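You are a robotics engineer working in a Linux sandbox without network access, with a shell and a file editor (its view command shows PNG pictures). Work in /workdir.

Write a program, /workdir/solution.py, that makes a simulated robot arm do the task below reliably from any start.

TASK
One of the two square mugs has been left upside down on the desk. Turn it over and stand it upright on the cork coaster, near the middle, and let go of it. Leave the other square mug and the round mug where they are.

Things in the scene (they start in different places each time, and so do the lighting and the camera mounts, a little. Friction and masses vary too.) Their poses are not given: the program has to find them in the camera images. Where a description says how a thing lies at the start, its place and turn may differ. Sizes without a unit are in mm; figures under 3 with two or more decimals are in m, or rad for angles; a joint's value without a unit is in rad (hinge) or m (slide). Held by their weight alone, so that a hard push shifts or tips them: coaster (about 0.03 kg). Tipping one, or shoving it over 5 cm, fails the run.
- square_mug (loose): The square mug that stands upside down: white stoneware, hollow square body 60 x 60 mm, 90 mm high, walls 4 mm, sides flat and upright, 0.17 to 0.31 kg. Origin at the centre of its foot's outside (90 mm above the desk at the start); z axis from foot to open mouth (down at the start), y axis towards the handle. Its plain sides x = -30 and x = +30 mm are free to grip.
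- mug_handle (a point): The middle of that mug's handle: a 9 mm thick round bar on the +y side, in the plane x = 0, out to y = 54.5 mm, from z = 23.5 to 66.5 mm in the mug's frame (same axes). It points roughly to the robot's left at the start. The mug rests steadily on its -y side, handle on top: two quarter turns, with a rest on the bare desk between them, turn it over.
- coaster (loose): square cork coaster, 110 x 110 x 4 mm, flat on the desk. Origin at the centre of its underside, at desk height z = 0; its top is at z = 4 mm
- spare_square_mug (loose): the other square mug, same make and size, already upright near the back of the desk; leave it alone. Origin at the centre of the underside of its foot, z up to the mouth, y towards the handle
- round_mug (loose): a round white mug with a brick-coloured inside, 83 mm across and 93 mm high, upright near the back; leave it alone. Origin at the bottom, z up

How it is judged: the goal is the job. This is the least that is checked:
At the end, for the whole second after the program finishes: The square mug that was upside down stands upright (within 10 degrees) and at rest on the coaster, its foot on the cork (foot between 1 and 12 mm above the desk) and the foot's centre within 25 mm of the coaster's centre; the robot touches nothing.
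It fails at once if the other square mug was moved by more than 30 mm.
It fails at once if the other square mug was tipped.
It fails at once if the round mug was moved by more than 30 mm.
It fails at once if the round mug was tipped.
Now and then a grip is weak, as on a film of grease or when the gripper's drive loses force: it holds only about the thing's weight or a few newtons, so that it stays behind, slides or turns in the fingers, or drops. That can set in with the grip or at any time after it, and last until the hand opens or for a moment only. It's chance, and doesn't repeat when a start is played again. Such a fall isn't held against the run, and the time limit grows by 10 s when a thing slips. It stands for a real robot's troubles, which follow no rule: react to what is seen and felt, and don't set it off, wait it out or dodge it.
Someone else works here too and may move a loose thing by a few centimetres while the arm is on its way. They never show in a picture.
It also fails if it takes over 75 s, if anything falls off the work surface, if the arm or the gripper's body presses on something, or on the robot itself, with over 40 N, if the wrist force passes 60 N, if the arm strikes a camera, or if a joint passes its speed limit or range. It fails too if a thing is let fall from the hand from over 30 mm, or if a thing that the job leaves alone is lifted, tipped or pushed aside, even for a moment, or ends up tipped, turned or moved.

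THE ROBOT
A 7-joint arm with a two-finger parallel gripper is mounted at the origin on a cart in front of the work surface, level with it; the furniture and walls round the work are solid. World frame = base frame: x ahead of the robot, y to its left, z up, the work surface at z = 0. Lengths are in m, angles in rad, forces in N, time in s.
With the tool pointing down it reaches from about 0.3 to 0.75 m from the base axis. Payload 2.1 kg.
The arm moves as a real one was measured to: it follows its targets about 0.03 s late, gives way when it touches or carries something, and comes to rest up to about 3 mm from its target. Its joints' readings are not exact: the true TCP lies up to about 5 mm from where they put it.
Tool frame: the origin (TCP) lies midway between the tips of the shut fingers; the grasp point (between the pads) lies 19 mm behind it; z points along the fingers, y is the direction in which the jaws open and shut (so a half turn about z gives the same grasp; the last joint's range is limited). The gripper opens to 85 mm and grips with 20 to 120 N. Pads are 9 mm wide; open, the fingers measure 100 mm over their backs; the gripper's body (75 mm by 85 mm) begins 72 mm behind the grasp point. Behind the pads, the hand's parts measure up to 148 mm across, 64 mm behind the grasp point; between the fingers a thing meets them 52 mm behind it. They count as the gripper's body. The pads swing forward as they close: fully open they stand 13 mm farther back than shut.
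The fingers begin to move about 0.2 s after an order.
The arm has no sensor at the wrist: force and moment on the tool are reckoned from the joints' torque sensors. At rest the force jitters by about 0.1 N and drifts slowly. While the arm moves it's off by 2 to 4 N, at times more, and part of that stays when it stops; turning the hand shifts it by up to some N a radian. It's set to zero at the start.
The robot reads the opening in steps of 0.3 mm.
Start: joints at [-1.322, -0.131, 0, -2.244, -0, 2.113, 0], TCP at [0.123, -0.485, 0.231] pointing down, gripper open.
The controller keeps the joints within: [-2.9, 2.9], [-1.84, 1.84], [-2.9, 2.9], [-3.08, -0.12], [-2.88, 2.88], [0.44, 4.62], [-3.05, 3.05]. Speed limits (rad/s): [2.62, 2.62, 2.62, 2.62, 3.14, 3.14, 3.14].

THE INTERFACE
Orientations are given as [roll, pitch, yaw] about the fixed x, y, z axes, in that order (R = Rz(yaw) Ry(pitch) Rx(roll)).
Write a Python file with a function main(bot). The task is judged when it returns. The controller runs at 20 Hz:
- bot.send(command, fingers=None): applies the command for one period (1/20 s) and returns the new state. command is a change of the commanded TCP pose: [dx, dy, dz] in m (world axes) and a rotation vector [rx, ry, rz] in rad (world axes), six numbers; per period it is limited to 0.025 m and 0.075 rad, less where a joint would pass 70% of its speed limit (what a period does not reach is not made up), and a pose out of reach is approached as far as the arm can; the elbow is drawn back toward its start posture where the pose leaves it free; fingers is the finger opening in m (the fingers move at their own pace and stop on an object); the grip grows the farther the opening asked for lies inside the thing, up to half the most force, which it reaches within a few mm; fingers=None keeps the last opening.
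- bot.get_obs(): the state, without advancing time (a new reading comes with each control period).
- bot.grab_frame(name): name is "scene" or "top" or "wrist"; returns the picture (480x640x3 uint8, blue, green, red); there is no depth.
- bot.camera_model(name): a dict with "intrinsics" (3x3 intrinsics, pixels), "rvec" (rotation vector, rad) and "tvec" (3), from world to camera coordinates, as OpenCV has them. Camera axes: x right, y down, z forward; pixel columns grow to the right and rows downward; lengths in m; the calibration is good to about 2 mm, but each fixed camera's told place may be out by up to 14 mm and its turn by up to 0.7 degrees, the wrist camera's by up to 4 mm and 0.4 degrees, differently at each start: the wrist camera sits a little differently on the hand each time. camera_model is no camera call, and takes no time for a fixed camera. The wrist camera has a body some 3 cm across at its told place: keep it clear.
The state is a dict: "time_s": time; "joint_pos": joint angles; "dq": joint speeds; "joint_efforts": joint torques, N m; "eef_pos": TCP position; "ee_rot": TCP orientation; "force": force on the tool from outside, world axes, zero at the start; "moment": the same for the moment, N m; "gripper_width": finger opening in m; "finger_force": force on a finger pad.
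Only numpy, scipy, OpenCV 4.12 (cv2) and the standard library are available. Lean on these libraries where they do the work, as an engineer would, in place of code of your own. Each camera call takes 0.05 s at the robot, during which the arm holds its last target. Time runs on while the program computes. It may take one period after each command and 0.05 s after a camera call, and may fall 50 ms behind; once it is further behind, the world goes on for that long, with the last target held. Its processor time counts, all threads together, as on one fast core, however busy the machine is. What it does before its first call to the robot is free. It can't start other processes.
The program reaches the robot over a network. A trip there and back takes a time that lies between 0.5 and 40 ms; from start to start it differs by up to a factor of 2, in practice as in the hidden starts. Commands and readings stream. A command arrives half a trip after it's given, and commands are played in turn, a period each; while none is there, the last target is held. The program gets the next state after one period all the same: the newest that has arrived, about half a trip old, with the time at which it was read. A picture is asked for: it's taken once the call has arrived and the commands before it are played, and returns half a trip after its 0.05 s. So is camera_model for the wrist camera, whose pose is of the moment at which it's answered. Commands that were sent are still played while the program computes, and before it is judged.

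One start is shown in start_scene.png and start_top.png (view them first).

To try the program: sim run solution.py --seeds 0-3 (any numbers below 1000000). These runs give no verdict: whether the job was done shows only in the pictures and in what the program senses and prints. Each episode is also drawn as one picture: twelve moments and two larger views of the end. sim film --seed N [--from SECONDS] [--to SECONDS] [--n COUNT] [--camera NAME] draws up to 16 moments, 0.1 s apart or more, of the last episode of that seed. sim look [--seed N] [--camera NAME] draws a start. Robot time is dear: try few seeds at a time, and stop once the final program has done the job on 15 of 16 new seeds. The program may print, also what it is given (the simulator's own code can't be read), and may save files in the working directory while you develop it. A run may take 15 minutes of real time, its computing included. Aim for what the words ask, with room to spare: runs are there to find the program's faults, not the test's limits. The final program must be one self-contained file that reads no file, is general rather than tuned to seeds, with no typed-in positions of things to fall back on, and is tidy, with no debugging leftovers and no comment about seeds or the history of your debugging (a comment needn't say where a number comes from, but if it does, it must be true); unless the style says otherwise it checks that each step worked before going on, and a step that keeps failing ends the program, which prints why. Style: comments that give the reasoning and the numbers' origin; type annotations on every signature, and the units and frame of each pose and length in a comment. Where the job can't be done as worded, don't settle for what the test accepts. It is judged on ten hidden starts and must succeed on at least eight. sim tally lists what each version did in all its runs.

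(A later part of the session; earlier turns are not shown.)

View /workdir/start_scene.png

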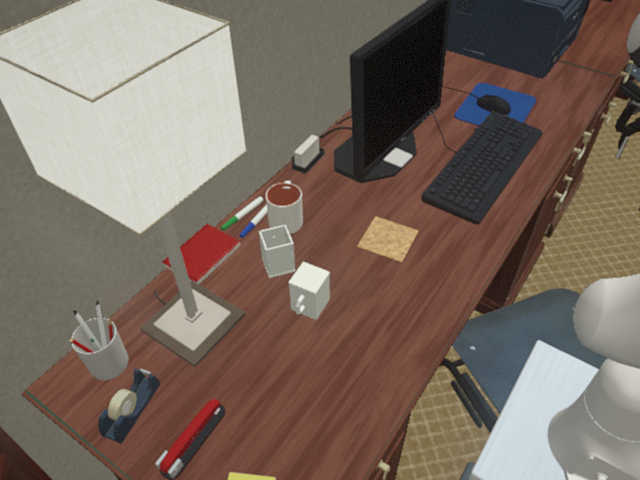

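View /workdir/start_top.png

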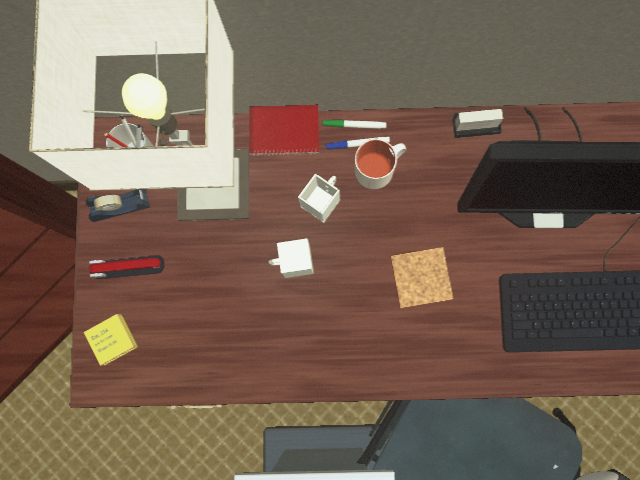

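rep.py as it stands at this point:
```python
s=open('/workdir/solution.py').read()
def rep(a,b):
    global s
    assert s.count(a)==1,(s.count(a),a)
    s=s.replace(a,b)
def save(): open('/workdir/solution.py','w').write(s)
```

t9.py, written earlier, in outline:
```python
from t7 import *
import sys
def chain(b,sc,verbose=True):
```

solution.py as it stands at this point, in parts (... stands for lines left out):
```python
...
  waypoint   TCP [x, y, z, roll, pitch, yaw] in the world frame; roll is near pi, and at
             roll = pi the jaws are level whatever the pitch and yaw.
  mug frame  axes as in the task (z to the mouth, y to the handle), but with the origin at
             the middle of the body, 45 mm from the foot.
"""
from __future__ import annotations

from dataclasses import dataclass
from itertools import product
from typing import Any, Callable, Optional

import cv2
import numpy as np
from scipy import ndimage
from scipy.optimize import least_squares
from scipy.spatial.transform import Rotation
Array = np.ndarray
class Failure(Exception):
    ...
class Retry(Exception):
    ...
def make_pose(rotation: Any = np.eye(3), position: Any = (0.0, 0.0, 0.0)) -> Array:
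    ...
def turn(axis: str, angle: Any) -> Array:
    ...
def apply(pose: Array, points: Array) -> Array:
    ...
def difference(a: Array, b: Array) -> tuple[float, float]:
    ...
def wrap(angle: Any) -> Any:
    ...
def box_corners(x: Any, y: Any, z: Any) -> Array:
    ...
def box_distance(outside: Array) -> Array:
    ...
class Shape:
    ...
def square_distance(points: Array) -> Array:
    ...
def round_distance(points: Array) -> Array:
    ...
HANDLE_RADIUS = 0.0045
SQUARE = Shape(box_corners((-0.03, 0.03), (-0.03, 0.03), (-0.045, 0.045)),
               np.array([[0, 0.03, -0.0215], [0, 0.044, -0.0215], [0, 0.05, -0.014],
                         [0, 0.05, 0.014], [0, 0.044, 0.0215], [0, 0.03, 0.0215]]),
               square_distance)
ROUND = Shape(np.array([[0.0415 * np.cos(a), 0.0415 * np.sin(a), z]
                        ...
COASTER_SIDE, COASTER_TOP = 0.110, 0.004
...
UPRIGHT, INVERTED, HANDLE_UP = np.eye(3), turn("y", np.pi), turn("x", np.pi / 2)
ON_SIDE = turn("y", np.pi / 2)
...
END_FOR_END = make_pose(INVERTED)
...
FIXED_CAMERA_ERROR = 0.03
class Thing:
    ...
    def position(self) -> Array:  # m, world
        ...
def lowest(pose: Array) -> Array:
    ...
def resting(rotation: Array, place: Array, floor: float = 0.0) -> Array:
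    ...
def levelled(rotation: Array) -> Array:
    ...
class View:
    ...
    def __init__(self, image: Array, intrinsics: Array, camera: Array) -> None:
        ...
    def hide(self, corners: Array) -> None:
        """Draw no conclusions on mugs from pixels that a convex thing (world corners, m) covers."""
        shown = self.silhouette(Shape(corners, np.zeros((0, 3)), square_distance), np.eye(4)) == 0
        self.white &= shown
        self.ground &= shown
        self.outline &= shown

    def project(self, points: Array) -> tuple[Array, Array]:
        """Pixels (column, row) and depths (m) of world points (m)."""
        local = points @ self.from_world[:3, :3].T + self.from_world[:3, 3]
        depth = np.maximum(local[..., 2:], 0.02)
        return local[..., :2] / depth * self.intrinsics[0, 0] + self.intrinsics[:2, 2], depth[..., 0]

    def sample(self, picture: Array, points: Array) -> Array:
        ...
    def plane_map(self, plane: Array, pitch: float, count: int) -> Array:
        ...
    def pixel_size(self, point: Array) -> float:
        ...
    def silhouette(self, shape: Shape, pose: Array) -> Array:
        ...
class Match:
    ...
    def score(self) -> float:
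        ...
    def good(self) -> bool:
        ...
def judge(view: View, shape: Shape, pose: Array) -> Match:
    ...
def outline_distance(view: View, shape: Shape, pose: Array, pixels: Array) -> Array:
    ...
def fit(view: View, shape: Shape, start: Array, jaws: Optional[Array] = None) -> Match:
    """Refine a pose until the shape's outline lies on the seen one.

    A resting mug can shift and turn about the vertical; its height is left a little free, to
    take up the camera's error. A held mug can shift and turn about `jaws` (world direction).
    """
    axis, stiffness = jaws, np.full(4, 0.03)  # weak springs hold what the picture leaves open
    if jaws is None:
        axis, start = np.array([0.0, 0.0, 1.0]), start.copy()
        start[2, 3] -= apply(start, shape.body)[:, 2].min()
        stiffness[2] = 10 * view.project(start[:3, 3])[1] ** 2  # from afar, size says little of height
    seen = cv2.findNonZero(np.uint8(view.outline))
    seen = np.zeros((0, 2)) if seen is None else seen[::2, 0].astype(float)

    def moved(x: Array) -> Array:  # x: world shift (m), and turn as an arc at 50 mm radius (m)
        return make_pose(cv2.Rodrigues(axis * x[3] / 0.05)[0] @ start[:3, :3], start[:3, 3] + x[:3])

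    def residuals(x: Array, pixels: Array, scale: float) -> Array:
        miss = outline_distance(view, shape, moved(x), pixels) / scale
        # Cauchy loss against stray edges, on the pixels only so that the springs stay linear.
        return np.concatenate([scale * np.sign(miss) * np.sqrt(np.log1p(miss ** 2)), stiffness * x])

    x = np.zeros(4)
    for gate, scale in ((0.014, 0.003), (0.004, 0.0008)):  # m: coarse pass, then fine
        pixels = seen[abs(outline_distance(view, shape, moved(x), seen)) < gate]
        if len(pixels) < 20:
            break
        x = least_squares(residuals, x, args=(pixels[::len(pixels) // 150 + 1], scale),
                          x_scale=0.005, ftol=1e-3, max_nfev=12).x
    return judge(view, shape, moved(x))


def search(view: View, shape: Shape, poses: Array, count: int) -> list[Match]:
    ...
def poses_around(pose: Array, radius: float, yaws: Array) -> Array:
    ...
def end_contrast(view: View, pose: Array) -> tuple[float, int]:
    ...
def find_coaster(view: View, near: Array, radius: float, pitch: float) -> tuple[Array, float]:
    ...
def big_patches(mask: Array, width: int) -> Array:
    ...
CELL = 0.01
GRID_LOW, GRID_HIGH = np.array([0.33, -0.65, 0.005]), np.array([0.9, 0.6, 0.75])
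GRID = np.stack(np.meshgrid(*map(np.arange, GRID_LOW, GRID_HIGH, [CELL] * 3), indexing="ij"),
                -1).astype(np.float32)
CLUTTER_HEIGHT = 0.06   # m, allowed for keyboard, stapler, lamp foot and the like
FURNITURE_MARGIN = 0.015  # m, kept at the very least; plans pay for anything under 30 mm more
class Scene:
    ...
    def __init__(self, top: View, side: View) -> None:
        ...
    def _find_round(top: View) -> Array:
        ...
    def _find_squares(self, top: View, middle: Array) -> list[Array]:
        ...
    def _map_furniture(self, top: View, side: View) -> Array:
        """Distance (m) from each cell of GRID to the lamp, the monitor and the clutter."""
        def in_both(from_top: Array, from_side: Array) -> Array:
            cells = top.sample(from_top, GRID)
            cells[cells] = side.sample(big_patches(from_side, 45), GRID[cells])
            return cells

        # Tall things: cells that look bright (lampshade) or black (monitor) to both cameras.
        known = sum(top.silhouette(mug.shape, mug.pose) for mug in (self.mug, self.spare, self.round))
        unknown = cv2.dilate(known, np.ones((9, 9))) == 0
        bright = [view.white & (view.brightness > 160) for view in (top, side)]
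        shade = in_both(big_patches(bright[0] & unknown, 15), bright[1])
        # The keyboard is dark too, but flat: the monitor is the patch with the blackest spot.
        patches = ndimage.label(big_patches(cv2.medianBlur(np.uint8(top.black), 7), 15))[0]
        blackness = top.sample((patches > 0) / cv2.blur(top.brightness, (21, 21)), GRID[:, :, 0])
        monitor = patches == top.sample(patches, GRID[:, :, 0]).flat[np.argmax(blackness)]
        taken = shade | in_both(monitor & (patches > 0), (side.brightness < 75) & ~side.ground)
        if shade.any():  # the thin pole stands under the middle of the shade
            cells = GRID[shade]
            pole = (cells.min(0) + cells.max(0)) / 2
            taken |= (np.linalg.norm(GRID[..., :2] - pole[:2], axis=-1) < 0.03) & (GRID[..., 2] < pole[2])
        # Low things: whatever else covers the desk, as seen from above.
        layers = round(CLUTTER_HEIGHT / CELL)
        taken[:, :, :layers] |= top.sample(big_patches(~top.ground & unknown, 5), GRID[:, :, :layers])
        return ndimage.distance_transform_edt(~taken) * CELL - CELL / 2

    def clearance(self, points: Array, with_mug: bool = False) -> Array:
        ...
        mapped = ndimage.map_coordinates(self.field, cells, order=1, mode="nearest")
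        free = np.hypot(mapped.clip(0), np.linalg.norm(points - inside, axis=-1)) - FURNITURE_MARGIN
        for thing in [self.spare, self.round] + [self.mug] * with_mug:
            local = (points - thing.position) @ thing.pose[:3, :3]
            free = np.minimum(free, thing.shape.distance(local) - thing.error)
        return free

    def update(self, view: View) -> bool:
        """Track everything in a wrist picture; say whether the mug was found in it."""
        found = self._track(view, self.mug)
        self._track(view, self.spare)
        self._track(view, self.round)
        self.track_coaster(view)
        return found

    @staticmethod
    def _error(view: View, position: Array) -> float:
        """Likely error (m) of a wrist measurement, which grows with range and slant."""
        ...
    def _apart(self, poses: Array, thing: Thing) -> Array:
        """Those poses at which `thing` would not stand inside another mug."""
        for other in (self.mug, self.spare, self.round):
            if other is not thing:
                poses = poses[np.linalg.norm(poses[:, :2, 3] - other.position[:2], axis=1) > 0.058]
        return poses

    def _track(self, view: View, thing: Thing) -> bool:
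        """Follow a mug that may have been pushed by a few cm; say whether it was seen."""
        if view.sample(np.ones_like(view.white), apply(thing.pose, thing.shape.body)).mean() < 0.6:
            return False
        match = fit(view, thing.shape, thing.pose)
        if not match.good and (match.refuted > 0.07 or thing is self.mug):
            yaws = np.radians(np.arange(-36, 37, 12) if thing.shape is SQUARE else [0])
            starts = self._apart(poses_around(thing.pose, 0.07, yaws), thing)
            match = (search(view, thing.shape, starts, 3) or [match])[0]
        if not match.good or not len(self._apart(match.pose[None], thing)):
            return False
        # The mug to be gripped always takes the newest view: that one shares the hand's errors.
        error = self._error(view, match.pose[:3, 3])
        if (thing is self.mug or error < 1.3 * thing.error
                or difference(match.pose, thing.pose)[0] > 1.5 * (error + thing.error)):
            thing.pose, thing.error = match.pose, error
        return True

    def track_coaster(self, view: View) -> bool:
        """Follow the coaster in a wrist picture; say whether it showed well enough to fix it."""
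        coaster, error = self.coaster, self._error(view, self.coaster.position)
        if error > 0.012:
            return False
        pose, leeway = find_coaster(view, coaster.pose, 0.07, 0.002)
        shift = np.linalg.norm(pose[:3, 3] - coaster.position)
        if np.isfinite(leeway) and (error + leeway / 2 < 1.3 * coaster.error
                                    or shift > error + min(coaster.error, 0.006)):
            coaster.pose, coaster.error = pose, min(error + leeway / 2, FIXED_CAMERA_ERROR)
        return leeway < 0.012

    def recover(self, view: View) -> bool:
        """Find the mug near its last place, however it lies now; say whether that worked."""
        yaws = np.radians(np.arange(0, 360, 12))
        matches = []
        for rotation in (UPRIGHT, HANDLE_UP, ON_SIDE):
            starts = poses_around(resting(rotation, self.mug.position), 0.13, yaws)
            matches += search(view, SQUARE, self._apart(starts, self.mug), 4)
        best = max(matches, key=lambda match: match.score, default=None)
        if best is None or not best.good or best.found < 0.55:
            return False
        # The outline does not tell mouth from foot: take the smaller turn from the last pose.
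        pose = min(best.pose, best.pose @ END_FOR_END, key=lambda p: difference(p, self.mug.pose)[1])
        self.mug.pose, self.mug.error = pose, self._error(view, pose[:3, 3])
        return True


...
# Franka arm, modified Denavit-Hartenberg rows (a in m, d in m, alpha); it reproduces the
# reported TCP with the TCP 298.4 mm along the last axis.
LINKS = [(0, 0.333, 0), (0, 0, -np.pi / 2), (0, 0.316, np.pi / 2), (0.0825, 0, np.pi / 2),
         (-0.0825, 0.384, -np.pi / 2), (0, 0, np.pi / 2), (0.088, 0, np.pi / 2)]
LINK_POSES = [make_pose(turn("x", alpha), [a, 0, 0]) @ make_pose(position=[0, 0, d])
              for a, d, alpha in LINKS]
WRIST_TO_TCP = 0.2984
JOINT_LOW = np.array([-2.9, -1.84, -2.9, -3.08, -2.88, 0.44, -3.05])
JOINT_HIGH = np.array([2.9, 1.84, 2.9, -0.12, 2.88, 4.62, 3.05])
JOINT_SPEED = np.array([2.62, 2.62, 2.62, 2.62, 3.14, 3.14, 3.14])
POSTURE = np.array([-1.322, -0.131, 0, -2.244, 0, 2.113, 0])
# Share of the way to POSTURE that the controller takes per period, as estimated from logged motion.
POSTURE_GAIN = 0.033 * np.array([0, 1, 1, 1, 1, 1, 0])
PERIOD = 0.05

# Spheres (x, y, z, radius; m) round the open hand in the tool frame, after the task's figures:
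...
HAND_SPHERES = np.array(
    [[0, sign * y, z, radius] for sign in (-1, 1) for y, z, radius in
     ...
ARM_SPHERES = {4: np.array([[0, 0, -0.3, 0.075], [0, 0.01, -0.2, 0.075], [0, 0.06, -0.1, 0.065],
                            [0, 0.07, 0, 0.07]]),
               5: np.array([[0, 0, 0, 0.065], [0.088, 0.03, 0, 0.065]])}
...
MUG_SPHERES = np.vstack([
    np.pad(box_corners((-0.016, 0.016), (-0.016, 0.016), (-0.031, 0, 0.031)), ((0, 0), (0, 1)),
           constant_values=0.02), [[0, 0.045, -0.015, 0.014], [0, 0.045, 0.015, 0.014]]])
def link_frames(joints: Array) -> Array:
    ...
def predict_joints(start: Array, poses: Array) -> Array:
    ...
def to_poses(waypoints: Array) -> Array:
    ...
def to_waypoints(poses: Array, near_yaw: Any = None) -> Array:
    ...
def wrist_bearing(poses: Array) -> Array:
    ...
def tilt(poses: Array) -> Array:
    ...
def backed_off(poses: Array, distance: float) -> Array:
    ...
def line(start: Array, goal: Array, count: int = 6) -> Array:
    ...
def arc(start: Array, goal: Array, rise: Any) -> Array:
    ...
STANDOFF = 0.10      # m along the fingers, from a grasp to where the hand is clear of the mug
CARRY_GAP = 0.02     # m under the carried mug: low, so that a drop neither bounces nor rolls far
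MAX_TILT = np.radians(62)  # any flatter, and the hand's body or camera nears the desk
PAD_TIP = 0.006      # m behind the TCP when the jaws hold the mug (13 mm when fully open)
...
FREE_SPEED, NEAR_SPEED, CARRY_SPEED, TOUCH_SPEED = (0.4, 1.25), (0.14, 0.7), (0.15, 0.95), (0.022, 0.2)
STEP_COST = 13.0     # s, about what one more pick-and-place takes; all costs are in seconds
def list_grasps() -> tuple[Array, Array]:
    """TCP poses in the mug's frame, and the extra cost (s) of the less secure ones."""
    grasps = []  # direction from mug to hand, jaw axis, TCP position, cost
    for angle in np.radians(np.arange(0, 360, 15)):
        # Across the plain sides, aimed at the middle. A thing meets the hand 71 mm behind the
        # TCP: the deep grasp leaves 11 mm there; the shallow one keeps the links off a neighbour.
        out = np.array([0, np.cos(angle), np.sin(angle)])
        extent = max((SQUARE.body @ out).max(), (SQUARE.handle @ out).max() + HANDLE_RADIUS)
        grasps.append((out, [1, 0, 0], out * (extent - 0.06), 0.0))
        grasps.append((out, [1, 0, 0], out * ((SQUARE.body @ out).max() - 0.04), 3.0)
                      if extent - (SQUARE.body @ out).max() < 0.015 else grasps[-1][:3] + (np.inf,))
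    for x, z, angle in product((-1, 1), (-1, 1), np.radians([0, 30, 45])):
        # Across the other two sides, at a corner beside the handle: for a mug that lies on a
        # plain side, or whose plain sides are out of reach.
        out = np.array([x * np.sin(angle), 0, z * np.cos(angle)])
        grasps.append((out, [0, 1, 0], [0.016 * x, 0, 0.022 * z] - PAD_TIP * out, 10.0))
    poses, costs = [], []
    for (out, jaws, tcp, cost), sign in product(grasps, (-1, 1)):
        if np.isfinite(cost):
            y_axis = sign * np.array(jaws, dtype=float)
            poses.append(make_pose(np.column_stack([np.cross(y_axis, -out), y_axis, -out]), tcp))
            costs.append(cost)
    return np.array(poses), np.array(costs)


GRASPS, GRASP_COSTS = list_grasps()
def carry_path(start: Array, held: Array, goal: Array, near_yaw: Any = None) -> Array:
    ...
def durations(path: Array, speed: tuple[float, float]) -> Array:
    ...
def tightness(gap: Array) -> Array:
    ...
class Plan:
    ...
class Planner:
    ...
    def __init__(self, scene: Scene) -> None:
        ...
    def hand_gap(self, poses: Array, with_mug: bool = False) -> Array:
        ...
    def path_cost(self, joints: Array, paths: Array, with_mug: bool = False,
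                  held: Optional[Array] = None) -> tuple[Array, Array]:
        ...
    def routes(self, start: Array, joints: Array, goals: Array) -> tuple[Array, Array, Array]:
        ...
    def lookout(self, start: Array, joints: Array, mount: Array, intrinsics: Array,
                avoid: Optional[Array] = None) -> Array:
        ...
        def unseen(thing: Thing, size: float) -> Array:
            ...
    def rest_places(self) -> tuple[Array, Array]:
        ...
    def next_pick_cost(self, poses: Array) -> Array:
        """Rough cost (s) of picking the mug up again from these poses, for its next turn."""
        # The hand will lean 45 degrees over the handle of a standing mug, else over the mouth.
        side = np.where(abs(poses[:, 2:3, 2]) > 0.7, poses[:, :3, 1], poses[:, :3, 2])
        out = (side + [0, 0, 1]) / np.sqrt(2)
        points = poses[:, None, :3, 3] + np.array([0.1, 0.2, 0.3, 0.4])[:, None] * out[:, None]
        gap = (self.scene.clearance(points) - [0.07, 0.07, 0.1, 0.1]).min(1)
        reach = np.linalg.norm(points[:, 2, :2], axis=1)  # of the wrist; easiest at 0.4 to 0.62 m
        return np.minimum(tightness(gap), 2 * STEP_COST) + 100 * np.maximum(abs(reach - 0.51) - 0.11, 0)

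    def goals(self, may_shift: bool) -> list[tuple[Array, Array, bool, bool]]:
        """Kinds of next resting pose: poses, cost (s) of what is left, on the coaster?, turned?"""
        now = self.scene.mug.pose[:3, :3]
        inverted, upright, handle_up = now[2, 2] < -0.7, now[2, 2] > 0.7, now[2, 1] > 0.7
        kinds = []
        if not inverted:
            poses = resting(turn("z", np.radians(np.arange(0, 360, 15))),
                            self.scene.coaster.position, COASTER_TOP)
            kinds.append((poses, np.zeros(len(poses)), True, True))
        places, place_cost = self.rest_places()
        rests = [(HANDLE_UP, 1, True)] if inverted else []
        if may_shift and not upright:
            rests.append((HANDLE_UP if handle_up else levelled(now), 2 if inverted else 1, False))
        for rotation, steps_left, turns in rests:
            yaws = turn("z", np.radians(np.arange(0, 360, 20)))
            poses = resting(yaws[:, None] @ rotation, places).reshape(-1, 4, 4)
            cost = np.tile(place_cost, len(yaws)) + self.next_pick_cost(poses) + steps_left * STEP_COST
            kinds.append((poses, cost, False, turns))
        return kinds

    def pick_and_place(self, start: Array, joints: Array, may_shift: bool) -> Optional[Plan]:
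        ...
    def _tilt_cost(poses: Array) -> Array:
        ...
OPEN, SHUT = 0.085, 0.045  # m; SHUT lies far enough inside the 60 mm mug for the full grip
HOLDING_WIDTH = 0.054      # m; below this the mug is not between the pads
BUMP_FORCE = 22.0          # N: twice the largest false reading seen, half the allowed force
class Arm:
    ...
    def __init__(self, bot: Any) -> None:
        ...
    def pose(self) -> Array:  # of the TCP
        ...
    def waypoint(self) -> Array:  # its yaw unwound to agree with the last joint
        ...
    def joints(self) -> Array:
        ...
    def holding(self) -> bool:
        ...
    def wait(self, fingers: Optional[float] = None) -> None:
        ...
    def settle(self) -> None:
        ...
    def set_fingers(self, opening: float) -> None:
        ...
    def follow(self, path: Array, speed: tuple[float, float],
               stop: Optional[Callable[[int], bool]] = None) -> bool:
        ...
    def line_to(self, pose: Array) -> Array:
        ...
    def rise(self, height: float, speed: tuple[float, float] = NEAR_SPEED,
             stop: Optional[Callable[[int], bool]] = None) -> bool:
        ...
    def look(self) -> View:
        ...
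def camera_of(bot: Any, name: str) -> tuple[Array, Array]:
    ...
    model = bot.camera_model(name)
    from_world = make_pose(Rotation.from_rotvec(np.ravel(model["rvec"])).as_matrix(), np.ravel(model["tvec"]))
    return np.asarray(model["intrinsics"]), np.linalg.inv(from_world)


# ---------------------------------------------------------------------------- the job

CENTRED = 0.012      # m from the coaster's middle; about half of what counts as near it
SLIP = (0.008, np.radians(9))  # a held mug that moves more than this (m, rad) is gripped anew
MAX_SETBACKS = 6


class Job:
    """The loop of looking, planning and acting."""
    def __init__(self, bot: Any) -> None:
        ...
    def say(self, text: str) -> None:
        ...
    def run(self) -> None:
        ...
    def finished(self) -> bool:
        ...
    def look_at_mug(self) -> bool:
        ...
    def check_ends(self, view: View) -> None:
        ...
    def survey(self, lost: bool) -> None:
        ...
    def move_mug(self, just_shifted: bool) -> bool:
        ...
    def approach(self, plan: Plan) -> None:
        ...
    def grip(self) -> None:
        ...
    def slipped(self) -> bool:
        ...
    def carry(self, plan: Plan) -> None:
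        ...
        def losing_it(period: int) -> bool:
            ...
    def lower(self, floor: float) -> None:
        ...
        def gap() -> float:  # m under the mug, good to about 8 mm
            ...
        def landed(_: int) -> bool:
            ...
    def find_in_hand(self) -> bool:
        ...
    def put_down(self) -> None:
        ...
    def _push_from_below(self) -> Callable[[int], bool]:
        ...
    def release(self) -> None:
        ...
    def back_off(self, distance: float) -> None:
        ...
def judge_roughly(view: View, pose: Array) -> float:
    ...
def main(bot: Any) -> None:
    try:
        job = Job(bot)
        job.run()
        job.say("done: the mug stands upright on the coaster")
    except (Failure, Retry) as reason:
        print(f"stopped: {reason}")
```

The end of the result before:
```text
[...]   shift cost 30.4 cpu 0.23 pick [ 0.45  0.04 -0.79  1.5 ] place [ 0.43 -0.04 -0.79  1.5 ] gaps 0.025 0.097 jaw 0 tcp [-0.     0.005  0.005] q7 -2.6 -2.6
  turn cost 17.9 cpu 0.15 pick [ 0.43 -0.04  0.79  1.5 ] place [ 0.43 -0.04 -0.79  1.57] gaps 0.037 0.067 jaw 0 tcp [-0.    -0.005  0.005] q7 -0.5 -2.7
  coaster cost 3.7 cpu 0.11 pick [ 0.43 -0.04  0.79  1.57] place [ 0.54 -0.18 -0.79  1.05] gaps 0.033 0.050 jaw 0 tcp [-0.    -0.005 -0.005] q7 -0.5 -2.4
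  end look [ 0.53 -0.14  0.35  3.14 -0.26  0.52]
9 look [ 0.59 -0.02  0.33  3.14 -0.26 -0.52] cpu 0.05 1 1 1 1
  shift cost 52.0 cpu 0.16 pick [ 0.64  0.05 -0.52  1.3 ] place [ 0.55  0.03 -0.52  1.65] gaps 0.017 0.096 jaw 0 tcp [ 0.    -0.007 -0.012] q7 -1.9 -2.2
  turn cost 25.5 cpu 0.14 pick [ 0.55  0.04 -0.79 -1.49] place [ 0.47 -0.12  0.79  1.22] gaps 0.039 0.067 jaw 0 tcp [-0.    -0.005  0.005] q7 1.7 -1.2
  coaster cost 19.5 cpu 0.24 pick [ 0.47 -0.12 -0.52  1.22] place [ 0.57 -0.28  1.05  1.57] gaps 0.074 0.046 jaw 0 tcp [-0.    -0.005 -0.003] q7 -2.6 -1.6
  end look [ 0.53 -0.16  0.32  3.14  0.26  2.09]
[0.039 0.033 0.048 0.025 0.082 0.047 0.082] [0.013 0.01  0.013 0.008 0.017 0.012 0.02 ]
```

```bash
cd /workdir; python3 - <<'E'
from rep import *
rep('''        patches = ndimage.label(big_patches(cv2.medianBlur(np.uint8(top.black), 7), 15))[0]
        blackness = top.sample((patches > 0) / cv2.blur(top.brightness, (21, 21)), GRID[:, :, 0])
''','''        patches = ndimage.label(big_patches(cv2.medianBlur(np.uint8(~top.ground), 7), 21))[0]
        blackness = top.sample(top.black / cv2.blur(top.brightness, (21, 21)), GRID[:, :, 0])
''')
rep('''        taken = shade | in_both(monitor & (patches > 0), (side.brightness < 75) & ~side.ground)
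''','''        dark = ~big_patches(side.ground | (side.brightness > 75), 15)  # glare on it is bridged
        taken = shade | in_both(monitor & (patches > 0), dark)
''')
rep("top.sample(top.black / cv2","top.sample((top.black & (patches > 0)) / cv2")
save()
E
OMP_NUM_THREADS=1 python3 t7.py >/dev/null
cat > t11.py <<'E'
from t9 import *
import copy,collections
from multiprocessing import Pool
B=[load(i) for i in range(10)];SC=[S.Scene(*v) for b,v in B]
def one(k):
    r=np.random.default_rng(k);sc=copy.deepcopy(SC[k%10]);kind=0 if k<160 else 1+k%3
    while 1:
        m=r.uniform([.42,-.14],[.65,.2]);s=r.uniform([.56,-.05],[.76,.18]);c=r.uniform([.42,-.3],[.57,-.15])
        if kind: m=r.uniform([.41,-.28],[.57,.15])
        d=lambda a,b:np.linalg.norm(a[:2]-b[:2])
        if d(m,s)>(.105 if not kind else .13) and (kind or d(m,c)>.12) and d(s,sc.round.position)>.11 and d(m,sc.round.position)>.12 and sc.clearance(np.r_[m,.03])>.035:break
    yaw=r.uniform(-1.1,.6) if kind==0 else r.uniform(-3.14,3.14)
    R=[S.INVERTED,S.HANDLE_UP,S.ON_SIDE,S.UPRIGHT][kind]
    sc.mug.pose=S.resting(S.turn('z',yaw)@R,m);sc.spare.pose=S.resting(S.turn('z',r.uniform(0,6.3)),s);sc.coaster.pose[:2,3]=c
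    try:n,t=chain(B[k%10][0],sc)
    except S.Failure as e:n,t=7,str(e)
    return kind,n,f'{k} m{m} yaw{yaw:.2f} s{s} c{c}\n'+t
with Pool(4) as p:R=p.map(one,range(280))
print(sorted(collections.Counter((a,b) for a,b,c in R).items()))
for a,b,c in R:
    if b>3:print(a,c)
E
OMP_NUM_THREADS=1 python3 t11.py
```

View /workdir/d/a.png

```text
multiprocessing.pool.RemoteTraceback: 
"""
Traceback (most recent call last):
  File "/workdir/t11.py", line 11, in one
    if d(m,s)>(.105 if not kind else .13) and (kind or d(m,c)>.12) and d(s,sc.round.position)>.11 and d(m,sc.round.position)>.12 and sc.clearance(np.r_[m,.03])>.035:break
                                                                                                                                     ~~~~~~~~~~~~^^^^^^^^^^^^^^
  File "/workdir/solution.py", line 465, in clearance
    mapped = ndimage.map_coordinates(self.field, cells, order=1, mode="nearest")
RuntimeError: input and output rank must be > 0
"""

The above exception was the direct cause of the following exception:

Traceback (most recent call last):
  File "/workdir/t11.py", line 18, in <module>
    with Pool(4) as p:R=p.map(one,range(280))
                        ~~~~~^^^^^^^^^^^^^^^^
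RuntimeError: input and output rank must be > 0
```

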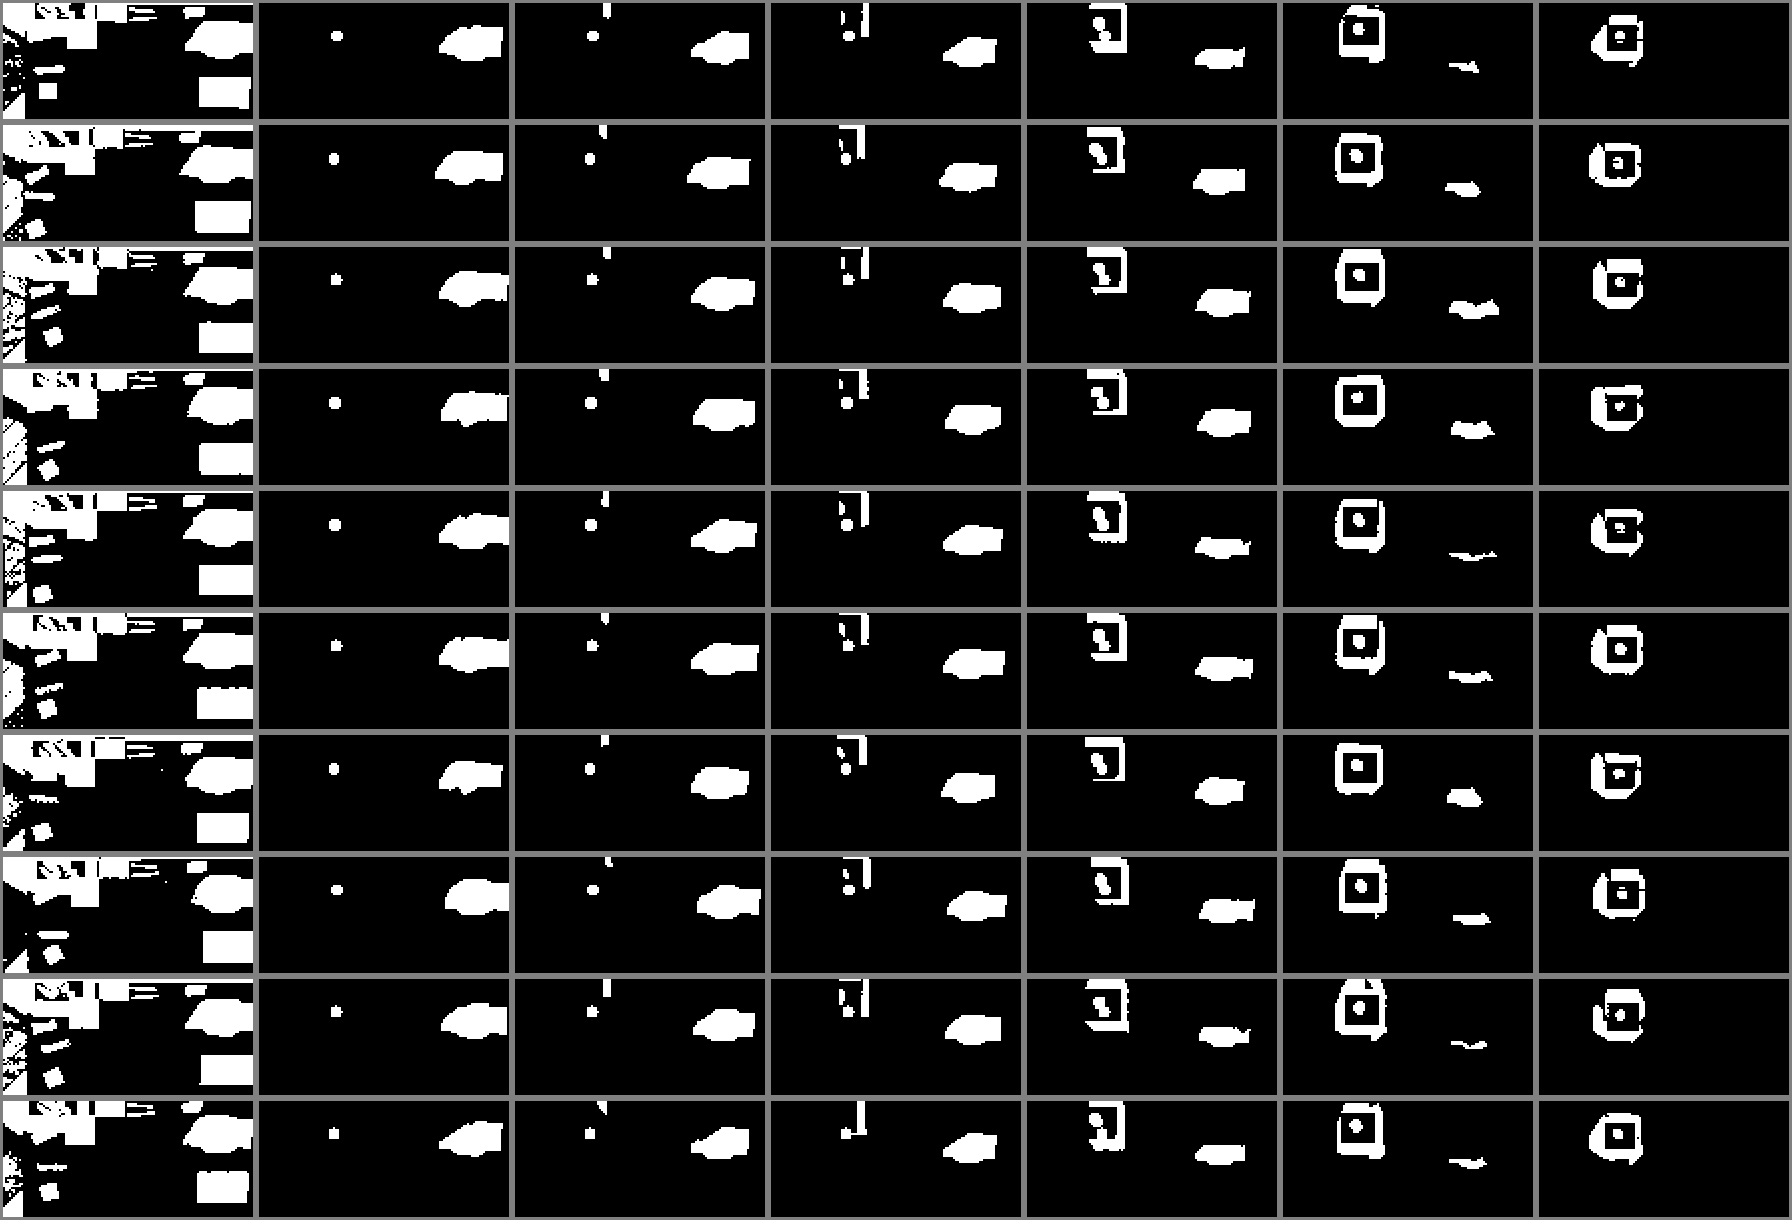

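```bash
cd /workdir; sed -i 's/sc.clearance(np.r_\[m,.03\])/sc.clearance(np.r_[m,.03][None])[0]/' t11.py; OMP_NUM_THREADS=1 python3 t11.py
```

```text
[((0, 2), 66), ((0, 3), 91), ((0, 4), 1), ((0, 5), 2), ((1, 1), 18), ((1, 2), 22), ((2, 1), 13), ((2, 2), 18), ((2, 9), 9), ((3, 1), 40)]
0 40 m[0.588 0.096] yaw-0.29 s[ 0.748 -0.036] c[ 0.524 -0.162]
look [ 0.58 -0.07  0.32  3.14  0.   -0.52] cpu 0.06 1 1 0 1
  shift cost 29.8 cpu 0.29 pick [ 0.59  0.1   0.52 -1.86] place [ 0.55  0.08  0.52 -1.51] gaps 0.037 0.063 jaw 0 tcp [-0.     0.003  0.005] q7 1.2 1.0
  shift cost 27.8 cpu 0.50 pick [ 0.55  0.08  0.52 -1.51] place [ 0.55  0.08  0.52 -1.51] gaps 0.063 0.063 jaw 0 tcp [-0.     0.003  0.005] q7 1.0 1.0
  shift cost 27.8 cpu 0.41 pick [ 0.55  0.08  0.52 -1.51] place [ 0.55  0.08  0.52 -1.51] gaps 0.063 0.063 jaw 0 tcp [-0.     0.003  0.005] q7 1.0 1.0
  shift cost 27.8 cpu 0.39 pick [ 0.55  0.08  0.52 -1.51] place [ 0.55  0.08  0.52 -1.51] gaps 0.063 0.063 jaw 0 tcp [-0.     0.003  0.005] q7 1.0 1.0
  shift cost 27.8 cpu 0.38 pick [ 0.55  0.08  0.52 -1.51] place [ 0.55  0.08  0.52 -1.51] gaps 0.063 0.063 jaw 0 tcp [-0.     0.003  0.005] q7 1.0 1.0
0 84 m[0.588 0.166] yaw0.00 s[0.71  0.153] c[ 0.454 -0.19 ]
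look [ 0.51  0.08  0.33  3.14 -0.26 -0.52] cpu 0.08 1 1 0 1
  shift cost 45.4 cpu 0.33 pick [ 0.58  0.17 -0.52  0.  ] place [ 0.5   0.08 -0.52  0.35] gaps 0.063 0.149 jaw 1 tcp [ 0.013  0.    -0.017] q7 1.6 1.5
  shift cost 35.1 cpu 0.62 pick [ 0.51  0.08 -0.26  1.92] place [ 0.47  0.04 -0.26  1.57] gaps 0.075 0.111 jaw 0 tcp [-0.     0.002  0.008] q7 0.7 0.8
  shift cost 27.8 cpu 0.61 pick [ 0.47  0.04 -0.26  1.57] place [ 0.47  0.04 -0.26  1.57] gaps 0.111 0.111 jaw 0 tcp [-0.     0.002  0.008] q7 0.8 0.8
  shift cost 27.8 cpu 0.61 pick [ 0.47  0.04 -0.26  1.57] place [ 0.47  0.04 -0.26  1.57] gaps 0.111 0.111 jaw 0 tcp [-0.     0.002  0.008] q7 0.8 0.8
  shift cost 27.8 cpu 0.59 pick [ 0.47  0.04 -0.26  1.57] place [ 0.47  0.04 -0.26  1.57] gaps 0.111 0.111 jaw 0 tcp [-0.     0.002  0.008] q7 0.8 0.8
0 141 m[0.589 0.199] yaw-0.45 s[ 0.56  -0.008] c[ 0.501 -0.21 ]
look [ 0.57 -0.05  0.32  3.14  0.   -0.52] cpu 0.06 1 1 0 1
  shift cost 79.2 cpu 0.16 pick [ 0.58  0.2  -0.79 -0.45] place [ 0.42  0.17 -0.79 -0.45] gaps 0.035 0.106 jaw 1 tcp [ 0.012  0.    -0.018] q7 2.3 2.5
  turn cost 35.8 cpu 0.18 pick [ 0.43  0.16 -0.52 -2.02] place [ 0.43  0.12  1.05 -1.92] gaps 0.068 0.044 jaw 0 tcp [-0.    -0.003  0.005] q7 2.7 0.3
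  shift cost 29.4 cpu 0.37 pick [ 0.43  0.12  0.79 -1.92] place [ 0.43  0.08  0.79 -1.92] gaps 0.046 0.029 jaw 0 tcp [-0.    -0.005  0.005] q7 0.5 0.6
  coaster cost 34.1 cpu 0.13 pick [ 0.43  0.08 -0.79 -1.92] place [ 0.5  -0.21  0.79  0.52] gaps 0.062 0.016 jaw 0 tcp [-0.    -0.005 -0.005] q7 2.7 -0.6
  end look [ 0.43 -0.14  0.2   3.14  0.26  2.62]
2 175 m[ 0.539 -0.183] yaw-1.57 s[ 0.575 -0.04 ] c[ 0.437 -0.253]
look [ 0.5  -0.18  0.33  3.14 -0.26 -0.52] cpu 0.06 1 1 1 1
NO PLAN
2 199 m[ 0.451 -0.25 ] yaw-0.92 s[ 0.575 -0.019] c[ 0.502 -0.15 ]
look [ 0.38 -0.33  0.27  3.14  0.52 -2.09] cpu 0.06 1 1 1 1
NO PLAN
2 205 m[ 0.484 -0.24 ] yaw-0.72 s[ 0.725 -0.006] c[ 0.483 -0.28 ]
look [ 0.52 -0.17  0.33  3.14 -0.26 -0.52] cpu 0.06 1 1 1 1
NO PLAN
2 241 m[ 0.422 -0.076] yaw-0.44 s[0.708 0.048] c[ 0.453 -0.222]
look [ 0.44 -0.2   0.31  3.14  0.   -1.05] cpu 0.06 1 0 1 1
NO PLAN
2 247 m[0.492 0.045] yaw-3.11 s[0.68  0.082] c[ 0.484 -0.251]
look [ 0.52 -0.14  0.31  3.14  0.   -0.52] cpu 0.06 1 1 0 1
NO PLAN
2 256 m[0.446 0.132] yaw0.47 s[0.759 0.057] c[ 0.442 -0.248]
look [ 0.4   0.04  0.32  3.14 -0.26 -0.52] cpu 0.06 1 0 0 1
NO PLAN
2 259 m[0.429 0.005] yaw0.23 s[0.688 0.102] c[ 0.467 -0.173]
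look [ 0.42 -0.01  0.32  3.14 -0.26 -1.57] cpu 0.07 1 1 1 1
NO PLAN
2 262 m[ 0.464 -0.024] yaw-0.37 s[0.738 0.133] c[ 0.552 -0.293]
look [ 0.48 -0.05  0.32  3.14 -0.26 -2.09] cpu 0.06 1 0 1 1
NO PLAN
2 274 m[0.418 0.027] yaw-2.69 s[0.652 0.149] c[ 0.505 -0.203]
look [ 0.4  -0.03  0.32  3.14 -0.26 -0.52] cpu 0.06 1 1 0 1
NO PLAN
```

```bash
cd /workdir; python3 - <<'E'
from rep import *
import rep as R
def between(a,b,new):
    i=R.s.index(a);j=R.s.index(b,i);R.s=R.s[:i]+new+R.s[j:]
rep('''JOINT_LOW = np.array([-2.9, -1.84, -2.9, -3.08, -2.88, 0.44, -3.05])
JOINT_HIGH = np.array([2.9, 1.84, 2.9, -0.12, 2.88, 4.62, 3.05])
''','''# The task's joint ranges, narrowed for joints 3, 5 and 6 so that elbow and wrist never flip over.
JOINT_LOW = np.array([-2.9, -1.84, -1.6, -3.08, -1.9, 0.44, -3.05])
JOINT_HIGH = np.array([2.9, 1.84, 1.6, -0.12, 1.9, 3.4, 3.05])
''')
between('        grasps.append((out, [1, 0, 0], out * (extent - 0.06)','    return np.array(poses), np.array(costs)','''        grasps.append((out, [1, 0, 0], out * (extent - 0.06), 0.0))
        if extent - body < 0.015:
            grasps.append((out, [1, 0, 0], out * (body - 0.04), 3.0))
    for x, z, angle in product((-1, 1), (-1, 1), np.radians([0, 30, 45, 60, 80])):
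        # Across the other two sides, at a corner beside the handle: for a mug that lies on a
        # plain side, or whose plain sides are out of reach.
        out = np.array([x * np.sin(angle), 0, z * np.cos(angle)])
        grasps.append((out, [0, 1, 0], [0.015 * x, 0, 0.022 * z] - PAD_TIP * out, 10.0))
    poses, costs = [], []
    for (out, jaws, tcp, cost), sign in product(grasps, (-1, 1)):
        y_axis = sign * np.array(jaws, dtype=float)
        poses.append(make_pose(np.column_stack([np.cross(y_axis, -out), y_axis, -out]), tcp))
        costs.append(cost)
''')
rep('''        extent = max((SQUARE.body @ out).max(), (SQUARE.handle''','''        body = (SQUARE.body @ out).max()
        extent = max(body, (SQUARE.handle''')
rep('''        gap = (self.scene.clearance(points) - [0.07, 0.07, 0.1, 0.1]).min(1)
''','''        points = np.hstack([points, points[:, 3:] + [0, 0, 0.1]])  # the forearm comes from above
        gap = (self.scene.clearance(points) - [0.07, 0.07, 0.1, 0.1, 0.1]).min(1)
''')
rep('''            kinds.append((poses, cost, False, turns))
''','''            if not turns:  # a shift that changes next to nothing would only be repeated
                cost[np.linalg.norm(apply(poses, SQUARE.body) - apply(self.scene.mug.pose, SQUARE.body),
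                                    axis=-1).max(1) < 0.04] = np.inf
            kinds.append((poses, cost, False, turns))
''')
# tracking
rep('''    def update(self, view: View) -> bool:
        """Track everything in a wrist picture; say whether the mug was found in it."""
        found = self._track(view, self.mug)
        self._track(view, self.spare)
        self._track(view, self.round)
''','''    def update(self, view: View, share: float = 0.5) -> bool:
        """Track everything in a wrist picture; say whether `share` of the mug's outline was found."""
        found = self._track(view, self.mug, share)
        self._track(view, self.spare, 0.33)
        self._track(view, self.round, 0.33)
''')
between('    def _track(self','        # The mug to be gripped always','''    def _track(self, view: View, thing: Thing, share: float) -> bool:
        """Follow a mug that may have been pushed by a few cm; say whether it was seen."""
        if view.sample(np.ones_like(view.white), apply(thing.pose, thing.shape.body)).mean() < 0.6:
            return False
        match = fit(view, thing.shape, thing.pose)
        if match.refuted > 0.04 or (thing is self.mug and match.found < 0.8):
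            yaws = np.radians(np.arange(-36, 37, 12) if thing.shape is SQUARE else [0])
            starts = self._apart(poses_around(thing.pose, 0.07, yaws), thing)
            match = max([match] + search(view, thing.shape, starts, 3), key=lambda m: m.score)
        if not match.good or match.found < share or not len(self._apart(match.pose[None], thing)):
            return False
''')
between('    def track_coaster(self','    def recover(self','''    def track_coaster(self, view: View) -> None:
        """Take the coaster's pose from a wrist picture that shows it well, or shows it has moved."""
        coaster, error = self.coaster, self._error(view, self.coaster.position)
        if error > 0.012:
            return
        pose, leeway = find_coaster(view, coaster.pose, 0.07, 0.002)
        moved = difference(pose, coaster.pose)[0] > error + 0.006
        if moved or error + leeway / 2 < max(coaster.error, 0.01):
            coaster.pose, coaster.error = pose, min(error + leeway / 2, FIXED_CAMERA_ERROR)

''')
rep('''    seen = cv2.findNonZero(np.uint8(view.outline))
    seen = np.zeros((0, 2)) if seen is None else seen[::2, 0].astype(float)
''','''    seen = view.outline_pixels()
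''')
rep('''    def project(self''','''    def outline_pixels(self) -> Array:
        """Every other pixel (column, row) of the seen outlines."""
        pixels = cv2.findNonZero(np.uint8(self.outline))
        return np.zeros((0, 2)) if pixels is None else pixels[::2, 0].astype(float)

    def project(self''')
rep("from dataclasses import","from contextlib import suppress\nfrom dataclasses import")
between('CENTRED = 0.012','def main(','''CENTRED = 0.014      # m from the coaster's middle; the task allows 25 mm
SLIP = (0.008, np.radians(9))  # a held mug that moves more than this (m, rad) is gripped anew
MAX_SETBACKS = 6
LAST_CORRECTION = 58.0  # s; any later, one more pick-and-place may not fit into the 75 s


class Job:
    """The loop of looking, planning and acting."""

    def __init__(self, bot: Any) -> None:
        self.arm = Arm(bot)
        self.scene = Scene(*(View(bot.grab_frame(name), *camera_of(bot, name)) for name in ("top", "scene")))
        self.planner = Planner(self.scene)
        self.gripped = self.held = np.eye(4)  # the mug in the tool frame: at the grip, and now

    def say(self, text: str) -> None:
        print(f"{self.arm.state['time_s']:5.1f} s  {text}")

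    def run(self) -> None:
        """Do the job, or raise Failure."""
        setbacks, shifted, surveyed = 0, False, False
        for _ in range(MAX_SETBACKS + 6):
            try:
                if not surveyed:
                    self.survey(lost=setbacks > 0)
                    surveyed = True
                if self.finished():
                    return
                shifted = not self.move_mug(shifted)
            except Retry as reason:
                setbacks += 1
                self.say(f"setback: {reason}")
                if setbacks >= MAX_SETBACKS:
                    raise Failure(f"{setbacks} setbacks, the last being that {reason}") from None
                surveyed = self.look_at_mug(0.8)
        raise Failure("the mug keeps ending up where it should not")

    def finished(self) -> bool:
        """Does the mug stand in the middle of the coaster? Judged on one view from above of both."""
        mug, coaster = self.scene.mug, self.scene.coaster

        def offset() -> float:  # m
            upright = mug.pose[2, 2] > 0.9
            return float(np.linalg.norm((mug.position - coaster.position)[:2])) if upright else np.inf

        if offset() > 0.025:
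            return False
        self.survey(lost=False)
        self.say(f"the mug's middle is {1000 * offset():.0f} mm from the coaster's")
        return offset() < (CENTRED if self.arm.state["time_s"] < LAST_CORRECTION else 0.022)

    def look_at_mug(self, share: float) -> bool:
        """Update the scene from where the hand is; say whether the mug lies as expected."""
        view = self.arm.look()
        if not self.scene.update(view, share):
            return False
        self.check_ends(view)
        return True

    def check_ends(self, view: View) -> None:
        """Swap the mug's mouth and foot if the visible end plainly says so."""
        contrast, end = end_contrast(view, self.scene.mug.pose)
        # In sample pictures a foot measures 0.05 at most, and a mouth 0.2 or more.
        if (end > 0 and contrast < 0.06) or (end < 0 and contrast > 0.25):
            self.say("the mug's mouth is at the other end")
            self.scene.mug.pose = self.scene.mug.pose @ END_FOR_END

    def survey(self, lost: bool) -> None:
        """Look at the mug from above; if it is `lost`, assume nothing about how it lies."""
        arm, scene, tried = self.arm, self.scene, None
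        for _ in range(3):
            arm.follow(self.planner.lookout(arm.waypoint, arm.joints, arm.mount, arm.intrinsics, tried),
                       FREE_SPEED)
            view, tried = arm.look(), arm.pose
            if (not lost and scene.update(view, 0.6)) or (scene.recover(view) and scene.update(view)):
                self.check_ends(view)
                return
        raise Failure("the mug cannot be found from three viewpoints")

    def move_mug(self, just_shifted: bool) -> bool:
        """One pick-and-place; say whether it did more than shift the mug."""
        arm = self.arm
        plan = self.planner.pick_and_place(arm.waypoint, arm.joints, may_shift=not just_shifted)
        if plan is None and just_shifted:
            plan = self.planner.pick_and_place(arm.waypoint, arm.joints, may_shift=True)
        if plan is None:
            raise Failure("there is no way to move the mug without touching something else")
        self.say("taking the mug to the coaster" if plan.on_coaster else
                 "laying the mug on its side" if plan.turns else "shifting the mug into the open")
        self.approach(plan)
        try:
            self.grip()
            self.carry(plan)
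            if not self.lower(COASTER_TOP * plan.on_coaster):
                raise Retry("the mug did not reach the surface")
        except Retry:
            with suppress(Retry):  # whatever happens, the mug is low enough to be let go
                self.put_down()
            raise
        finally:
            self.release()
        if not self.look_at_mug(0.7):
            self.survey(lost=True)
        return plan.turns

    def approach(self, plan: Plan) -> None:
        """Bring the open fingers round the mug, aiming anew from two pictures on the way."""
        arm, scene = self.arm, self.scene
        things = (scene.mug, scene.spare, scene.round)
        planned = [(thing.pose, thing.error) for thing in things]
        arm.follow(plan.route, FREE_SPEED)
        short = 0.055  # m before the grasp: here the fingertips have not yet reached the mug
        for remaining in (short, 0.0):
            seen = self.look_at_mug(0.45)
            target = scene.mug.pose @ plan.grasp
            shifts = [difference(thing.pose, pose)[0] - error for thing, (pose, error) in zip(things, planned)]
            if (not seen or max(shifts) > 0.012 or difference(scene.mug.pose, planned[0][0])[1] > 0.2
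                    or self.planner.hand_gap(target) < -0.002):
                if not remaining:
                    self.back_off(STANDOFF - short)
                raise Retry("things are not where they were")
            if not remaining and abs((np.linalg.inv(arm.pose) @ target)[1, 3]) > 0.004:
                arm.follow(arm.line_to(backed_off(target, short)), NEAR_SPEED)  # centre first
            arm.follow(arm.line_to(backed_off(target, remaining)), NEAR_SPEED)

    def grip(self) -> None:
        """Shut the fingers, and note how the mug sits between them."""
        arm, mug = self.arm, self.scene.mug
        arm.set_fingers(SHUT)
        match = fit(arm.look(), SQUARE, mug.pose)
        self.gripped = self.held = np.linalg.inv(arm.pose) @ (match.pose if match.good else mug.pose)
        if not arm.holding or not match.good:
            raise Retry("the mug is not properly between the fingers")
        # The fingers have centred the mug, so what it seems to be off centre is the camera's error.
        correction = make_pose(position=[0, -np.clip(self.held[1, 3], -0.005, 0.005), 0])
        arm.mount = correction @ arm.mount
        self.gripped = self.held = correction @ self.held

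    def slipped(self) -> bool:
        """Measure the mug's pose in the hand; say whether it has moved too much there."""
        view, tool = self.arm.look(), self.arm.pose
        match = fit(view, SQUARE, tool @ self.held, jaws=tool[:3, 1])
        if match.good:
            self.held = np.linalg.inv(tool) @ match.pose
        distance, angle = difference(self.held, self.gripped)
        if distance > SLIP[0] or angle > SLIP[1] or match.refuted > 0.07:
            return True
        # No match: either the mug has moved towards the camera, or it has a white background.
        return not match.good and self.find_in_hand(view) and self.slipped()

    def carry(self, plan: Plan) -> None:
        """Take the mug to just above its goal, with a picture every 0.3 s on the way."""
        arm, scene = self.arm, self.scene

        def goal() -> Array:  # the coaster may have been moved since the plan was made
            if not plan.on_coaster:
                return plan.goal
            return resting(plan.goal[:3, :3], scene.coaster.position, COASTER_TOP)

        def follow(path: Array) -> None:
            if not arm.follow(path, CARRY_SPEED, lambda period: not arm.holding or (
                    period % 6 == 5 and self.slipped())) or self.slipped():
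                raise Retry("the mug slipped in the fingers")

        follow(carry_path(arm.waypoint, self.held, goal(), to_waypoints(plan.goal @ plan.grasp)[5]))
        if plan.on_coaster:
            scene.track_coaster(arm.look())
        hover = to_poses(carry_path(arm.waypoint, self.held, goal())[-1])
        distance, angle = difference(hover, arm.pose)
        if (distance > 0.006 or angle > 0.04) and self.is_free(arm.line_to(hover)):
            follow(arm.line_to(hover))

    def is_free(self, path: Array) -> bool:
        """Can the held mug be taken along these waypoints?"""
        return bool(np.isfinite(self.planner.path_cost(self.arm.joints, path[None], held=self.held[None])[0][0]))

    def lower(self, floor: float) -> bool:
        """Lower the mug on to the surface at world height `floor` (m); say whether it got there."""
        arm = self.arm

        def gap() -> float:  # m under the mug, good to about 8 mm
            return float(lowest(arm.pose @ self.held)) - floor

        def descend(depth: float, speed: tuple[float, float], push: float) -> bool:
            """Go down by up to `depth` (m), fingertips clear of the desk; True if stopped early."""
            unloaded, depth = arm.state["force"][2], min(depth, arm.pose[2, 3] - 0.006)
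            return depth > 0 and not arm.rise(-depth, speed, lambda _: (
                not arm.holding or arm.state["force"][2] - unloaded > push))

        # Starting to move shifts the force reading by up to about 3 N, more at speed.
        if gap() > 0.015 and descend(gap() - 0.01, (0.05, 0.2), 9.0):
            return True
        if descend(gap() + 0.01, TOUCH_SPEED, 5.0):
            return True
        self.slipped()  # in a weak grip the mug lands unfelt, and slides up in the fingers
        return gap() < 0.01

    def find_in_hand(self, view: View) -> bool:
        """Look for a mug that has slid or swung far in the fingers; say whether it was found."""
        tool = self.arm.pose
        pads = make_pose(position=[0, 0, -0.025])  # middle of the pads, tool frame
        swung = pads @ make_pose(turn("y", np.radians(np.arange(-70, 71, 10)))) @ np.linalg.inv(pads) @ self.gripped
        slides = box_corners(np.arange(-0.04, 0.041, 0.01), [0], np.arange(-0.01, 0.041, 0.01))
        poses = (tool @ make_pose(position=slides)[:, None] @ swung).reshape(-1, 4, 4)
        pixels = view.outline_pixels()[::4]
        starts = sorted(poses[lowest(poses) > -0.015], key=lambda pose: -np.exp(
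            -(outline_distance(view, SQUARE, pose, pixels) / 0.003) ** 2).sum())
        best = max((fit(view, SQUARE, start, jaws=tool[:3, 1]) for start in [tool @ self.held] + starts[:8]),
                   key=lambda match: match.score)
        if best.good:
            self.held = np.linalg.inv(tool) @ best.pose
        return best.good

    def put_down(self) -> None:
        """After a slip, bring the mug down where it is, if possible flat on its nearest face."""
        arm = self.arm
        found = self.find_in_hand(arm.look())
        mug = arm.pose @ self.held
        flat = resting(levelled(mug[:3, :3]), mug[:3, 3])
        if arm.holding and found and difference(mug, flat)[1] > 0.15:
            path = carry_path(arm.waypoint, self.held, flat, arm.waypoint[5])
            path[1:, 2] -= CARRY_GAP / 2
            if tilt(to_poses(path[-1])) < MAX_TILT and self.is_free(path):
                arm.follow(path, CARRY_SPEED, lambda _: not arm.holding)
                found = self.find_in_hand(arm.look())
        if arm.holding and not (found and lowest(arm.pose @ self.held) < 0.003):
            self.lower(0.0)

    def release(self) -> None:
        """Open the fingers and draw them clear of the mug."""
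        arm = self.arm
        mug = arm.pose @ self.held
        self.scene.mug.pose = resting(levelled(mug[:3, :3]), mug[:3, 3])
        arm.set_fingers(OPEN)
        if arm.state["gripper_width"] < 0.075:
            raise Failure("the fingers do not open")
        self.back_off(STANDOFF)

    def back_off(self, distance: float) -> None:
        """Draw the hand back along the fingers by `distance` (m)."""
        self.arm.follow(self.arm.line_to(backed_off(self.arm.pose, distance)), (0.2, 0.7))


''')
rep("except (Failure, Retry) as reason:","except Failure as reason:")
save()
E
OMP_NUM_THREADS=1 python3 t11.py | cut -c1-200
```

```text
[((0, 2), 63), ((0, 3), 94), ((0, 5), 2), ((0, 9), 1), ((1, 1), 13), ((1, 2), 27), ((2, 1), 16), ((2, 2), 23), ((2, 9), 1), ((3, 1), 40)]
0 0 m[0.56  0.108] yaw0.36 s[0.669 0.165] c[ 0.542 -0.3  ]
look [ 0.51  0.    0.33  3.14 -0.26 -0.52] cpu 0.08 1 1 0 1
  shift cost 33.0 cpu 0.38 pick [ 0.56  0.11 -0.52 -1.21] place [ 0.55  0.05 -0.52 -1.21] gaps 0.028 0.049 jaw 0 tcp [ 0.     0.007 -0.012] q7 2.2 2.1
  turn cost 23.5 cpu 0.18 pick [ 0.55  0.04 -0.79 -1.21] place [ 0.51  0.    0.79 -0.52] gaps 0.040 0.067 jaw 0 tcp [-0.    -0.005  0.005] q7 2.4 0.3
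  shift cost 18.0 cpu 0.33 pick [ 0.51  0.    0.52 -0.52] place [ 0.59 -0.12  0.52 -0.17] gaps 0.074 0.034 jaw 0 tcp [-0.    -0.005  0.003] q7 0.3 -0.0
  shift cost 15.6 cpu 0.48 pick [ 0.59 -0.12  0.   -0.17] place [ 0.59 -0.08  0.   -0.52] gaps 0.062 0.077 jaw 0 tcp [-0.    -0.005 -0.   ] q7 -0.0 0.4
  shift cost 14.8 cpu 0.45 pick [ 0.59 -0.08  0.   -0.52] place [ 0.59 -0.12  0.   -0.52] gaps 0.077 0.062 jaw 0 tcp [-0.    -0.005 -0.   ] q7 0.4 0.3
0 100 m[0.602 0.17 ] yaw-0.03 s[ 0.698 -0.006] c[ 0.567 -0.257]
look [ 0.63 -0.07  0.32  3.14  0.   -0.  ] cpu 0.07 1 1 0 1
NO PLAN
0 141 m[0.589 0.199] yaw-0.45 s[ 0.56  -0.008] c[ 0.501 -0.21 ]
look [ 0.57 -0.05  0.32  3.14  0.   -0.52] cpu 0.08 1 1 0 1
  shift cost 89.5 cpu 0.22 pick [ 0.59  0.19 -0.52  1.12] place [ 0.47  0.11 -0.52  1.82] gaps 0.002 0.040 jaw 0 tcp [ 0.    -0.007 -0.012] q7 -1.8 -2.3
  turn cost 31.9 cpu 0.22 pick [0.47 0.12 0.79 1.82] place [ 0.43  0.16 -0.79  1.57] gaps 0.093 0.052 jaw 0 tcp [-0.    -0.005  0.005] q7 -0.6 -2.6
  shift cost 29.1 cpu 0.39 pick [ 0.43  0.16 -0.52  1.57] place [ 0.47  0.12 -0.52  1.57] gaps 0.074 0.031 jaw 0 tcp [-0.    -0.005  0.003] q7 -2.3 -2.3
  shift cost 28.8 cpu 0.52 pick [ 0.47  0.12 -0.52  1.57] place [ 0.43  0.08 -0.52  1.92] gaps 0.031 0.028 jaw 0 tcp [-0.    -0.005  0.003] q7 -2.3 -2.5
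  coaster cost 25.2 cpu 0.15 pick [0.43 0.09 0.79 1.92] place [ 0.5  -0.22 -0.79  1.05] gaps 0.103 0.029 jaw 0 tcp [0.    0.009 0.009] q7 -0.5 -2.4
  end look [ 0.5  -0.19  0.35  3.14 -0.26  0.52]
2 175 m[ 0.539 -0.183] yaw-1.57 s[ 0.575 -0.04 ] c[ 0.437 -0.253]
look [ 0.5  -0.18  0.33  3.14 -0.26 -0.52] cpu 0.07 1 1 1 1
NO PLAN
```

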